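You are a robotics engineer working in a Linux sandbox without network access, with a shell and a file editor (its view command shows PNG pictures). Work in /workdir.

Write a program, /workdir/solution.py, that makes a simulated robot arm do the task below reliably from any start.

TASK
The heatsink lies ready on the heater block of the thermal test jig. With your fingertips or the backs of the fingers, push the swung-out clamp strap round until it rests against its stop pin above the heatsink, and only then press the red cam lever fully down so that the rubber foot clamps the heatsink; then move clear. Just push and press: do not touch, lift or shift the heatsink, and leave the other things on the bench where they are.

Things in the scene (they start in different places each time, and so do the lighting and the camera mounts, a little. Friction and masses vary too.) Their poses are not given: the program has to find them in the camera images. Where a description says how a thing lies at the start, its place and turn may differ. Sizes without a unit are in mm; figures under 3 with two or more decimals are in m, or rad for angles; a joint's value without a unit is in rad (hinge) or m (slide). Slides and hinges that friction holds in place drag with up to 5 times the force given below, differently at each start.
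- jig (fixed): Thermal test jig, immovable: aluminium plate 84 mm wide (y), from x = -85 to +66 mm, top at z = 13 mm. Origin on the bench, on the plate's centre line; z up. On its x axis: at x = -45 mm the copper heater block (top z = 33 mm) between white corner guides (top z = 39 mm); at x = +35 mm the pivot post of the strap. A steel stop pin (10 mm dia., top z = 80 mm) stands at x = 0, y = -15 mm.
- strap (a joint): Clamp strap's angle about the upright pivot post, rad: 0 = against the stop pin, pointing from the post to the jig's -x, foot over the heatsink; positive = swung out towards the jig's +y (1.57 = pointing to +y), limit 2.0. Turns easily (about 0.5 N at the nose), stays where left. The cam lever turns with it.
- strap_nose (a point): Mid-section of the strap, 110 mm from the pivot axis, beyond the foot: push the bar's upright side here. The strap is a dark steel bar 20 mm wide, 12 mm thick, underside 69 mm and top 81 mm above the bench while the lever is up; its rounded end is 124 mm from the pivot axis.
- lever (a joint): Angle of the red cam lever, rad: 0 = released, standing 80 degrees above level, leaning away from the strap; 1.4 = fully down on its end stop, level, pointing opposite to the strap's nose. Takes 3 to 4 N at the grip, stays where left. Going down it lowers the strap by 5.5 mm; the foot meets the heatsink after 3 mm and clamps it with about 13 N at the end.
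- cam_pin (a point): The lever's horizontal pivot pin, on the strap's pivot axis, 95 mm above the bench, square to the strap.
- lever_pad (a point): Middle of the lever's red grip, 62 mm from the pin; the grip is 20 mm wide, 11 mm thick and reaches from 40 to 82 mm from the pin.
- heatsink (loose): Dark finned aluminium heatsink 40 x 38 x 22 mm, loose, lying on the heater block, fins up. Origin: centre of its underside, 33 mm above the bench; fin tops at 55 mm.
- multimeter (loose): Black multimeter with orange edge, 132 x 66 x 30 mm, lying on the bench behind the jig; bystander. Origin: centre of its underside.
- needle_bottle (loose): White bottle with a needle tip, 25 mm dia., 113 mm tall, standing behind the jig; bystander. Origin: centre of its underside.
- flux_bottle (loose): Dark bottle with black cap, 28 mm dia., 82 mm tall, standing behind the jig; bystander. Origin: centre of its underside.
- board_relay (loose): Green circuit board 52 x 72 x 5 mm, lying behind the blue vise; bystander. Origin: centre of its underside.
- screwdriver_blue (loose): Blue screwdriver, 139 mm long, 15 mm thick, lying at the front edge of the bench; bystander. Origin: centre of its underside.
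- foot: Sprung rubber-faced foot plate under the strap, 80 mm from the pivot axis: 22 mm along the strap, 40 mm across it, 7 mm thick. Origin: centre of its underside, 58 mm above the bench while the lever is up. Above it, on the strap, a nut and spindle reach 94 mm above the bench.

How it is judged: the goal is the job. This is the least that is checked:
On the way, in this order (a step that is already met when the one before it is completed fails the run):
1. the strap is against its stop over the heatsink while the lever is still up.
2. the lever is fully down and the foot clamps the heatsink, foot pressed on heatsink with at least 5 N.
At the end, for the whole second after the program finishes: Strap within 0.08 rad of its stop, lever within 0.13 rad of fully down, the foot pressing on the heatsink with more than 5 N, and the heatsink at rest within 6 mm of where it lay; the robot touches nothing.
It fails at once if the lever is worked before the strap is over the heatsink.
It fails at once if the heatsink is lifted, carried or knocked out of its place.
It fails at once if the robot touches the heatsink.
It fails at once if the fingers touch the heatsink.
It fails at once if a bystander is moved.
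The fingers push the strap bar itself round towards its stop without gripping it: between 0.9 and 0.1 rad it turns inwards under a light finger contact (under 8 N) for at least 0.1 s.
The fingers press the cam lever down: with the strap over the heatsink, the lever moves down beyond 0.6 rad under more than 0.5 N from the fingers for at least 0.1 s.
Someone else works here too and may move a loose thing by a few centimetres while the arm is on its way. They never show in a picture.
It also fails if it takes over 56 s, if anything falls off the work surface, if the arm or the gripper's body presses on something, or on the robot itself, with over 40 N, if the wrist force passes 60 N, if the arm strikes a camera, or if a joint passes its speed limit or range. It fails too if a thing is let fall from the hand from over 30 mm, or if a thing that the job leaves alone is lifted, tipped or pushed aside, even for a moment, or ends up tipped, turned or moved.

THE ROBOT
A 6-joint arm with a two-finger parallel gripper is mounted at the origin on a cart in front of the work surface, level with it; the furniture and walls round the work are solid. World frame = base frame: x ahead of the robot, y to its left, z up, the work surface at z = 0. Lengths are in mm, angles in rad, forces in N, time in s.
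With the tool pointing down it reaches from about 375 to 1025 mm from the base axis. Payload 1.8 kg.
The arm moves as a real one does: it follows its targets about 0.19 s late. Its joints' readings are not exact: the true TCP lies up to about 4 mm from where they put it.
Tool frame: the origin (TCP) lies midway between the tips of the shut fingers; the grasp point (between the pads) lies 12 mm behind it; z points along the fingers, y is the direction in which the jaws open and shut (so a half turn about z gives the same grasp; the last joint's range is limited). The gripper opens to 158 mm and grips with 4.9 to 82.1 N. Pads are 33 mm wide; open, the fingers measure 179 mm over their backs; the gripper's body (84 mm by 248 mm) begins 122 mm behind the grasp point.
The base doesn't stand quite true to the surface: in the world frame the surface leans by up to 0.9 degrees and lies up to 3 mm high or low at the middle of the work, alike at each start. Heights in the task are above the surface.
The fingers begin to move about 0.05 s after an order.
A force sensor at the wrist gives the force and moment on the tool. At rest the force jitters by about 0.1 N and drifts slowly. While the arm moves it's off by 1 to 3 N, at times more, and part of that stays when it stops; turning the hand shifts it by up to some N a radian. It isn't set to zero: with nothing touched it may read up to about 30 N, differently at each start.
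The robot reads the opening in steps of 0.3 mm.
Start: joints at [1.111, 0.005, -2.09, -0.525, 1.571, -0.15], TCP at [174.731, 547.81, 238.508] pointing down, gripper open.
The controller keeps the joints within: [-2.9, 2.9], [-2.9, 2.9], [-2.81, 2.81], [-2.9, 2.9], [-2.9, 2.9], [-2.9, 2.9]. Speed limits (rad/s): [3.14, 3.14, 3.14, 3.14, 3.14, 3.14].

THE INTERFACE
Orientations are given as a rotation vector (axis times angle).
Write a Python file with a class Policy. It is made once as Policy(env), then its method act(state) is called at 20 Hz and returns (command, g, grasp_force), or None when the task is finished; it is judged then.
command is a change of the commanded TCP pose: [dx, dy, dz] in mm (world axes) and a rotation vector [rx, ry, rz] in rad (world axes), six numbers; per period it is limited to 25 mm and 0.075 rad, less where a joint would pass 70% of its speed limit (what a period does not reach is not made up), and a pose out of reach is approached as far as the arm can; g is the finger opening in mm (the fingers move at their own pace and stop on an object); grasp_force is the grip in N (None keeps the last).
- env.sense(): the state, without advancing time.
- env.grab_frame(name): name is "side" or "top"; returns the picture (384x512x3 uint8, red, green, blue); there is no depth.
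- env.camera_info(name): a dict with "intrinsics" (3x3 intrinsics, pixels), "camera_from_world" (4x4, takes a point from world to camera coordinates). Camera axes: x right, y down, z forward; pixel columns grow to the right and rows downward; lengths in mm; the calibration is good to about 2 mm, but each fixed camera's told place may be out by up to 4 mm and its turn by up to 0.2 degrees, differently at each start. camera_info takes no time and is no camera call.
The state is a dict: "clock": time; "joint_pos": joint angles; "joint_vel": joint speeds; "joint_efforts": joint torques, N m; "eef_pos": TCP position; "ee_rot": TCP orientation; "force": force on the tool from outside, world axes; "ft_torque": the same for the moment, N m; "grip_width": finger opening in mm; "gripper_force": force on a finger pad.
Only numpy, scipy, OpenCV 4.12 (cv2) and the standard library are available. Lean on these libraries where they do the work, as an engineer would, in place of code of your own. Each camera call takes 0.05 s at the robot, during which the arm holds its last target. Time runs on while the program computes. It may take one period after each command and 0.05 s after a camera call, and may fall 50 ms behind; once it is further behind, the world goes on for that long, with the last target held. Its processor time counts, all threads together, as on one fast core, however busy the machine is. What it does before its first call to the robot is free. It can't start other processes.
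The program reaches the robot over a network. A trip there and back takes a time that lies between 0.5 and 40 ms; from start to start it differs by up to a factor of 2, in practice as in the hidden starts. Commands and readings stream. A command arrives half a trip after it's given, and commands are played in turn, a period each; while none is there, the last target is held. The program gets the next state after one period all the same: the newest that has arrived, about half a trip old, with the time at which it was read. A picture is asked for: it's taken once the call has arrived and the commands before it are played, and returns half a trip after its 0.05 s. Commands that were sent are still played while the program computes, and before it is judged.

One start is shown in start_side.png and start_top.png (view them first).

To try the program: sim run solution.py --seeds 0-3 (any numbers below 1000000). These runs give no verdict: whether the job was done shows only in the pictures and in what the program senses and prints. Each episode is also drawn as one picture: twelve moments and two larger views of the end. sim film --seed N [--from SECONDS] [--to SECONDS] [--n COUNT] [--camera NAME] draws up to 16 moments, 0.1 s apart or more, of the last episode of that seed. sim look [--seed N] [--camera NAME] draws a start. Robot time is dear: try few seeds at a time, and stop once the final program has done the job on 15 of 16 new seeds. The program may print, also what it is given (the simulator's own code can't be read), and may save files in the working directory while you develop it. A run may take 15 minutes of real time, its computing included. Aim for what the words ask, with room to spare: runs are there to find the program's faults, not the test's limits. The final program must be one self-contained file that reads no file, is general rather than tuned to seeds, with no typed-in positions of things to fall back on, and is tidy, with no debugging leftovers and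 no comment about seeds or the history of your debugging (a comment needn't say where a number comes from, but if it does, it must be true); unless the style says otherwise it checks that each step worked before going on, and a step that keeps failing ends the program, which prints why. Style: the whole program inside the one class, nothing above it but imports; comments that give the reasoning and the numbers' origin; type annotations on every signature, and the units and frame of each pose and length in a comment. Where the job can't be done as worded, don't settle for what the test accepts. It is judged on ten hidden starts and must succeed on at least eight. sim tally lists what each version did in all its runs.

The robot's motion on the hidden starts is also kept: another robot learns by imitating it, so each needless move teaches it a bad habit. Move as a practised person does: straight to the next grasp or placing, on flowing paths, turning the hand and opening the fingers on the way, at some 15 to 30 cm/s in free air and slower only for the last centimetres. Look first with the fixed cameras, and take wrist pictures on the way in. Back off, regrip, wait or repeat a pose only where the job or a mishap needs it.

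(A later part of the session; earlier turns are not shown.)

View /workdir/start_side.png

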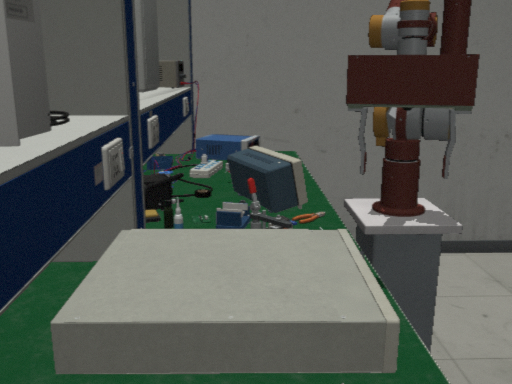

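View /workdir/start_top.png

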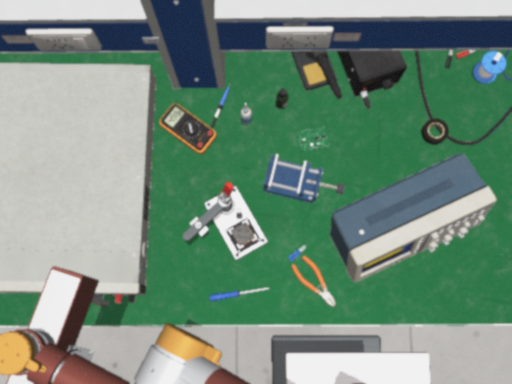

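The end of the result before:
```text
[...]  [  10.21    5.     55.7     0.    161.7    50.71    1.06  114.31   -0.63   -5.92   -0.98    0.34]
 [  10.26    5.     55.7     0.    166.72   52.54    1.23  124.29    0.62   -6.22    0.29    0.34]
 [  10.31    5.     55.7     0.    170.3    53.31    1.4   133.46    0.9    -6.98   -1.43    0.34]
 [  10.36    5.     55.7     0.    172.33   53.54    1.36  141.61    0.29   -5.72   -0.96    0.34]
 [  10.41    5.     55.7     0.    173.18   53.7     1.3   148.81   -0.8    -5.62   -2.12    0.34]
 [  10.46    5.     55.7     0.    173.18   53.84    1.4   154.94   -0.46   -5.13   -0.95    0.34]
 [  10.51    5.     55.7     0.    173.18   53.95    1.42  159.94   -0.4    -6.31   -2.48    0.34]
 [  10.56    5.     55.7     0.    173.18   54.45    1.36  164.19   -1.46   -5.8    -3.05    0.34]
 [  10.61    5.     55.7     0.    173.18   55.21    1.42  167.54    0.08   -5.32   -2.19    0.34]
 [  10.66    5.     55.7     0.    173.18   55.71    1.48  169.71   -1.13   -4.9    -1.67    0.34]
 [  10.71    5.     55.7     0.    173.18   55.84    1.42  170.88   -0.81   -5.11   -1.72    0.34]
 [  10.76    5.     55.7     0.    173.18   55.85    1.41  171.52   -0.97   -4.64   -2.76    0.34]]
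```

View /workdir/pics/film_10_1.png

```bash
cd /workdir; python -c "
import pickle,glob,numpy as np,cv2
np.set_printoptions(suppress=True,linewidth=200,precision=2,threshold=99999)
F=sorted(glob.glob('logs/*'));D=[pickle.load(open(f,'rb')) for f in F]
l=D[1]['log'];print(l[(l[:,0]>4.3)&(l[:,0]<6.1)]);print(l[l[:,0]>6.4][::2])
cv2.imwrite('/tmp/a.png',np.vstack([np.hstack([cv2.resize(d['top'][100:340,100:380,::-1],None,fx=3,fy=3),cv2.resize(d['side'][130:250,190:330,::-1],None,fx=6,fy=6)]) for d in D]))"; sim film --seed 1 --from 4.6 --to 6.1 --n 16 --camera side
```

View /tmp/a.png

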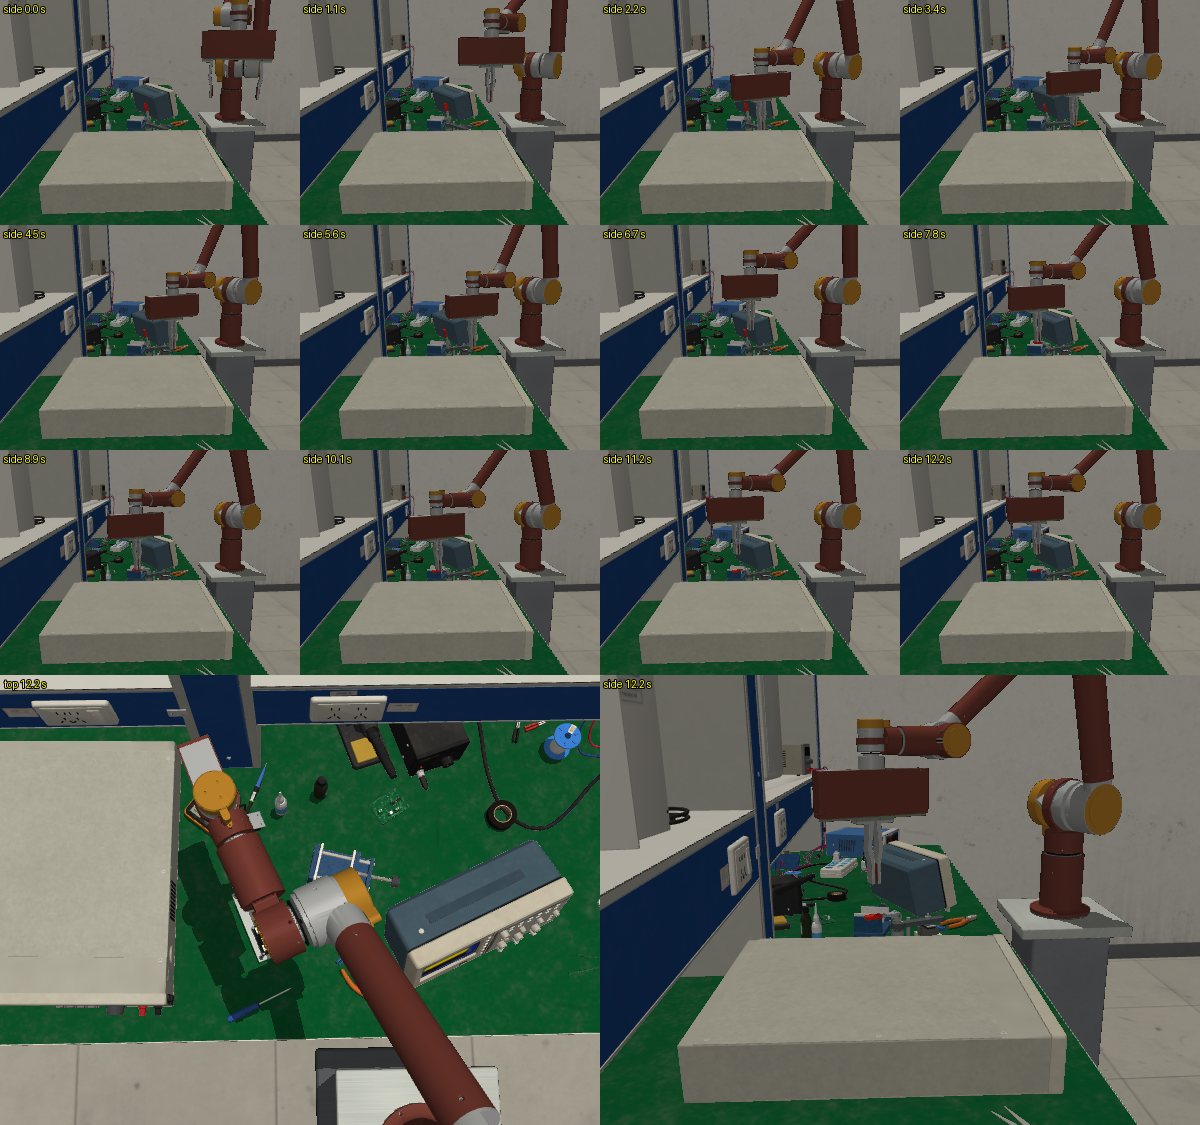

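```text
[[   4.32    2.   -109.02   31.07   69.   -108.15   36.42   70.24   -0.15    7.9    -9.51    0.34]
 [   4.37    2.   -109.1    30.42   69.   -108.23   35.74   70.25   -0.75    7.86   -9.99    0.34]
 [   4.42    2.   -109.17   29.77   69.   -108.35   35.07   70.25   -0.94    7.92   -9.68    0.34]
 [   4.47    2.   -109.25   29.12   69.   -108.46   34.42   70.26   -0.62    8.13  -10.18    0.34]
 [   4.52    2.   -109.32   28.46   69.   -108.57   33.76   70.26   -0.45    7.8    -9.99    0.34]
 [   4.57    2.   -109.38   27.81   69.   -108.56   33.06   70.29   -0.06    7.84   -9.9     0.34]
 [   4.62    2.   -109.44   27.15   69.   -108.48   32.41   70.38   -0.12    7.48   -9.83    0.34]
 [   4.67    2.   -109.5    26.5    69.   -108.53   31.78   70.41   -0.04    7.16  -10.18    0.34]
 [   4.72    2.   -109.73   25.96   69.   -108.63   31.12   70.4    -0.26    7.49   -9.79    0.34]
 [   4.77    2.   -109.96   25.42   69.   -108.72   30.48   70.41   -0.4     7.07   -9.92    0.34]
 [   4.82    2.   -110.19   24.87   69.   -108.81   29.83   70.4    -0.13    7.6   -10.2     0.34]
 [   4.87    2.   -110.41   24.32   69.   -108.89   29.19   70.4     0.11    7.44   -9.93    0.34]
 [   4.92    2.   -110.64   23.77   69.   -108.98   28.54   70.41    0.26    7.79  -10.08    0.34]
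 [   4.97    2.   -110.85   23.22   69.   -109.06   27.91   70.41    0.41    7.66  -10.24    0.34]
 [   5.02    2.   -111.07   22.67   69.   -109.15   27.27   70.42    0.8     7.32  -10.78    0.34]
 [   5.07    2.   -111.28   22.11   69.   -109.2    26.67   70.46    1.04    7.2   -11.05    0.34]
 [   5.12    2.   -111.49   21.55   69.   -109.24   26.14   70.56    0.7     7.41  -10.66    0.34]
 [   5.17    2.   -111.69   20.99   69.   -109.3    25.6    70.65    1.24    6.64  -10.99    0.34]
 [   5.22    2.   -111.9    20.43   69.   -109.38   25.11   70.74    2.09    7.26  -10.33    0.34]
 [   5.27    2.   -112.1    19.86   69.   -109.48   24.63   70.84    3.05    7.91  -11.66    0.34]
 [   5.32    2.   -112.29   19.3    69.   -109.6    24.6    71.08    3.12    9.5   -12.31    0.34]
 [   5.37    2.   -112.48   18.73   69.   -109.74   24.49   71.32    3.97   11.23  -13.2     0.34]
 [   5.42    3.   -112.48   19.49   69.07 -109.84   24.37   71.53    5.01   13.09  -15.35    0.34]
 [   5.47    3.   -112.47   21.43   70.01 -109.95   24.29   71.74    5.66   14.04  -16.08    0.34]
 [   5.52    3.   -112.37   23.64   72.9  -110.08   24.22   71.97    6.26   14.7   -16.62    0.34]
 [   5.57    3.   -112.06   25.32   77.73 -110.18   24.18   72.14    6.74   15.38  -17.35    0.34]
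 [   5.62    3.   -111.41   26.34   84.21 -110.25   24.25   72.26    6.07   15.47  -16.92    0.34]
 [   5.67    3.   -110.24   26.62   92.19 -110.34   24.21   72.46    6.52   15.42  -17.64    0.34]
 [   5.72    3.   -108.31   26.08  101.51 -110.72   24.12   73.19    6.54   14.64  -18.91    0.34]
 [   5.77    3.   -105.34   24.62  111.73 -111.33   24.19   75.04    4.13   13.51  -17.62    0.34]
 [   5.82    3.   -101.34   22.41  121.6  -109.91   21.72   78.35    3.29    2.49  -10.12    0.34]
 [   5.87    3.    -96.21   19.61  130.76 -109.36   21.87   83.75    3.68    3.38  -10.53    0.34]
 [   5.92    3.    -89.85   16.37  138.96 -109.71   23.63   91.27    0.59    6.74   -8.94    0.34]
 [   5.97    3.    -82.23   12.91  145.89 -107.99   23.96  100.12    1.55    7.64   -7.36    0.34]
 [   6.02    3.    -73.5     9.5   151.39 -104.45   22.97  109.39    1.      6.51   -8.33    0.34]
 [   6.07    3.    -63.89    6.4   155.42 -100.66   21.7   118.67    0.07    7.46   -8.06    0.34]]
[[  6.42   3.   -16.07  -0.   160.95 -46.7    4.01 159.48  -0.64   4.47  -9.8    0.34]
 [  6.52   3.   -10.14  -0.   160.95 -30.42   3.14 163.7    0.96   4.08  -8.83   0.34]
 [  6.62   3.    -4.18  -0.   160.93 -21.43   1.79 162.54   1.13   6.05  -9.3    0.34]
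 [  6.72   3.     3.36   0.   159.76 -14.31   1.54 161.99   2.26   5.51  -8.31   0.34]
 [  6.82   3.    10.98   0.   157.65  -7.76   1.95 162.06   1.35   5.65  -9.18   0.34]
 [  6.92   3.    18.29  -0.   154.64  -0.66   2.17 161.52  -0.02   5.87  -7.85   0.34]
 [  7.02   3.    25.2    0.   150.78   6.25   2.18 159.7   -0.88   5.42  -6.23   0.34]
 [  7.12   3.    31.59  -0.   146.13  13.09   2.05 157.11  -0.13   6.93  -5.05   0.34]
 [  7.22   3.    37.39   0.   140.75  20.15   2.1  153.65  -0.29   7.23  -6.71   0.34]
 [  7.32   3.    42.5    0.   134.71  26.93   2.14 149.31   0.6    7.14  -6.85   0.34]
 [  7.42   3.    46.86  -0.   128.11  33.13   2.17 144.3   -0.85   6.77  -6.88   0.34]
 [  7.52   3.    50.39  -0.   121.04  38.7    2.22 138.67   0.04   6.76  -7.56   0.34]
 [  7.62   3.    52.7   -0.   114.81  43.61   2.31 132.57  -0.57   6.37  -7.78   0.34]
 [  7.72   4.    53.23  -0.   113.02  47.76   2.36 125.95  -0.73   6.89  -7.54   0.34]
 [  7.82   4.    53.5    0.   112.05  50.82   2.35 119.68   0.25   7.62  -7.68   0.34]
 [  7.92   4.    53.75  -0.   111.08  52.32   2.36 115.98  -0.68   7.99  -6.75   0.34]
 [  8.02   4.    53.98  -0.   110.11  52.97   2.4  114.25  -1.1    6.27  -7.36   0.34]
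 [  8.12   4.    54.2   -0.   109.13  53.39   2.42 113.15  -1.71   6.7   -7.19   0.34]
 [  8.22   4.    54.41   0.   108.15  54.11   2.35 112.36  -1.66   6.45  -7.02   0.34]
 [  8.32   4.    54.6    0.   107.16  54.65   2.33 111.52  -1.46   6.1   -7.05   0.34]
 [  8.42   4.    54.78   0.   106.17  54.95   2.35 110.53  -1.76   5.99  -6.99   0.34]
 [  8.52   4.    54.94  -0.   105.18  55.39   2.36 109.64  -1.72   6.24  -7.21   0.34]
 [  8.62   4.    55.09  -0.   104.19  55.8    2.39 108.79  -1.37   5.28  -7.44   0.34]
 [  8.72   4.    55.22   0.   103.19  56.2    2.42 107.92  -1.32   5.55  -6.69   0.34]
 [  8.82   4.    55.34   0.   102.2   56.62   2.48 107.13  -1.53   5.62  -7.54   0.34]
 [  8.92   4.    55.44  -0.   101.2   56.98   2.53 106.27  -1.46   5.38  -6.93   0.34]
 [  9.02   4.    55.52  -0.   100.2   57.63   2.69 105.7   -0.91   5.25  -6.49   0.34]
 [  9.12   4.    55.6    0.    99.2   57.77   2.62 104.7    0.08   5.58  -6.62   0.34]
 [  9.22   4.    55.65   0.    98.2   57.91   2.57 103.73   1.2    6.02  -6.7    0.34]
 [  9.32   4.    55.69   0.    97.19  58.03   2.53 102.75   2.24   7.03  -6.44   0.34]
 [  9.42   4.    55.72   0.    96.19  58.12   2.46 101.74   3.22   7.49  -6.02   0.34]
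 [  9.52   4.    55.73  -0.    95.19  58.05   2.29 100.6    3.44   7.66  -6.34   0.34]
 [  9.62   4.    55.72   0.    94.18  57.52   1.86  98.99   4.58   7.34  -5.9    0.34]
 [  9.72   4.    55.7    0.    93.18  57.64   1.99  98.45   1.4    4.79  -0.78   0.34]
 [  9.82   4.    55.67  -0.    92.18  57.8    2.14  98.19  -1.86   2.37   5.72   0.34]
 [  9.92   5.    55.67  -0.    95.06  57.95   2.31  97.96  -5.39   0.1   11.62   0.34]
 [ 10.02   5.    55.67  -0.   103.66  58.04   2.41  97.79  -7.77  -1.83  15.89   0.34]
 [ 10.12   5.    55.67  -0.   117.99  58.03   2.4   97.81  -7.11  -1.58  15.16   0.34]
 [ 10.22   5.    55.67  -0.   137.07  56.33   1.26  98.57   2.8    8.38  -8.38   0.34]
 [ 10.32   5.    55.67  -0.   154.25  49.36  -2.43 102.02  -0.22   4.84 -12.62   0.34]
 [ 10.42   5.    55.67  -0.   165.72  51.82  -1.48 119.62   1.63   6.53  -8.01   0.34]
 [ 10.52   5.    55.67  -0.   171.33  52.88  -0.17 137.77   1.61   5.46  -8.17   0.34]
 [ 10.62   5.    55.67  -0.   172.18  53.24  -0.13 151.76   2.36   4.92  -8.48   0.34]
 [ 10.72   5.    55.67  -0.   172.18  53.57   0.04 161.52   1.56   5.2   -7.09   0.34]
 [ 10.82   5.    55.67  -0.   172.18  54.64   0.99 167.87   1.2    5.1   -8.39   0.34]
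 [ 10.92   5.    55.67  -0.   172.18  55.08   0.99 170.23   1.92   5.73  -9.06   0.34]]
picture: /workdir/pics/part_0_1.png
```

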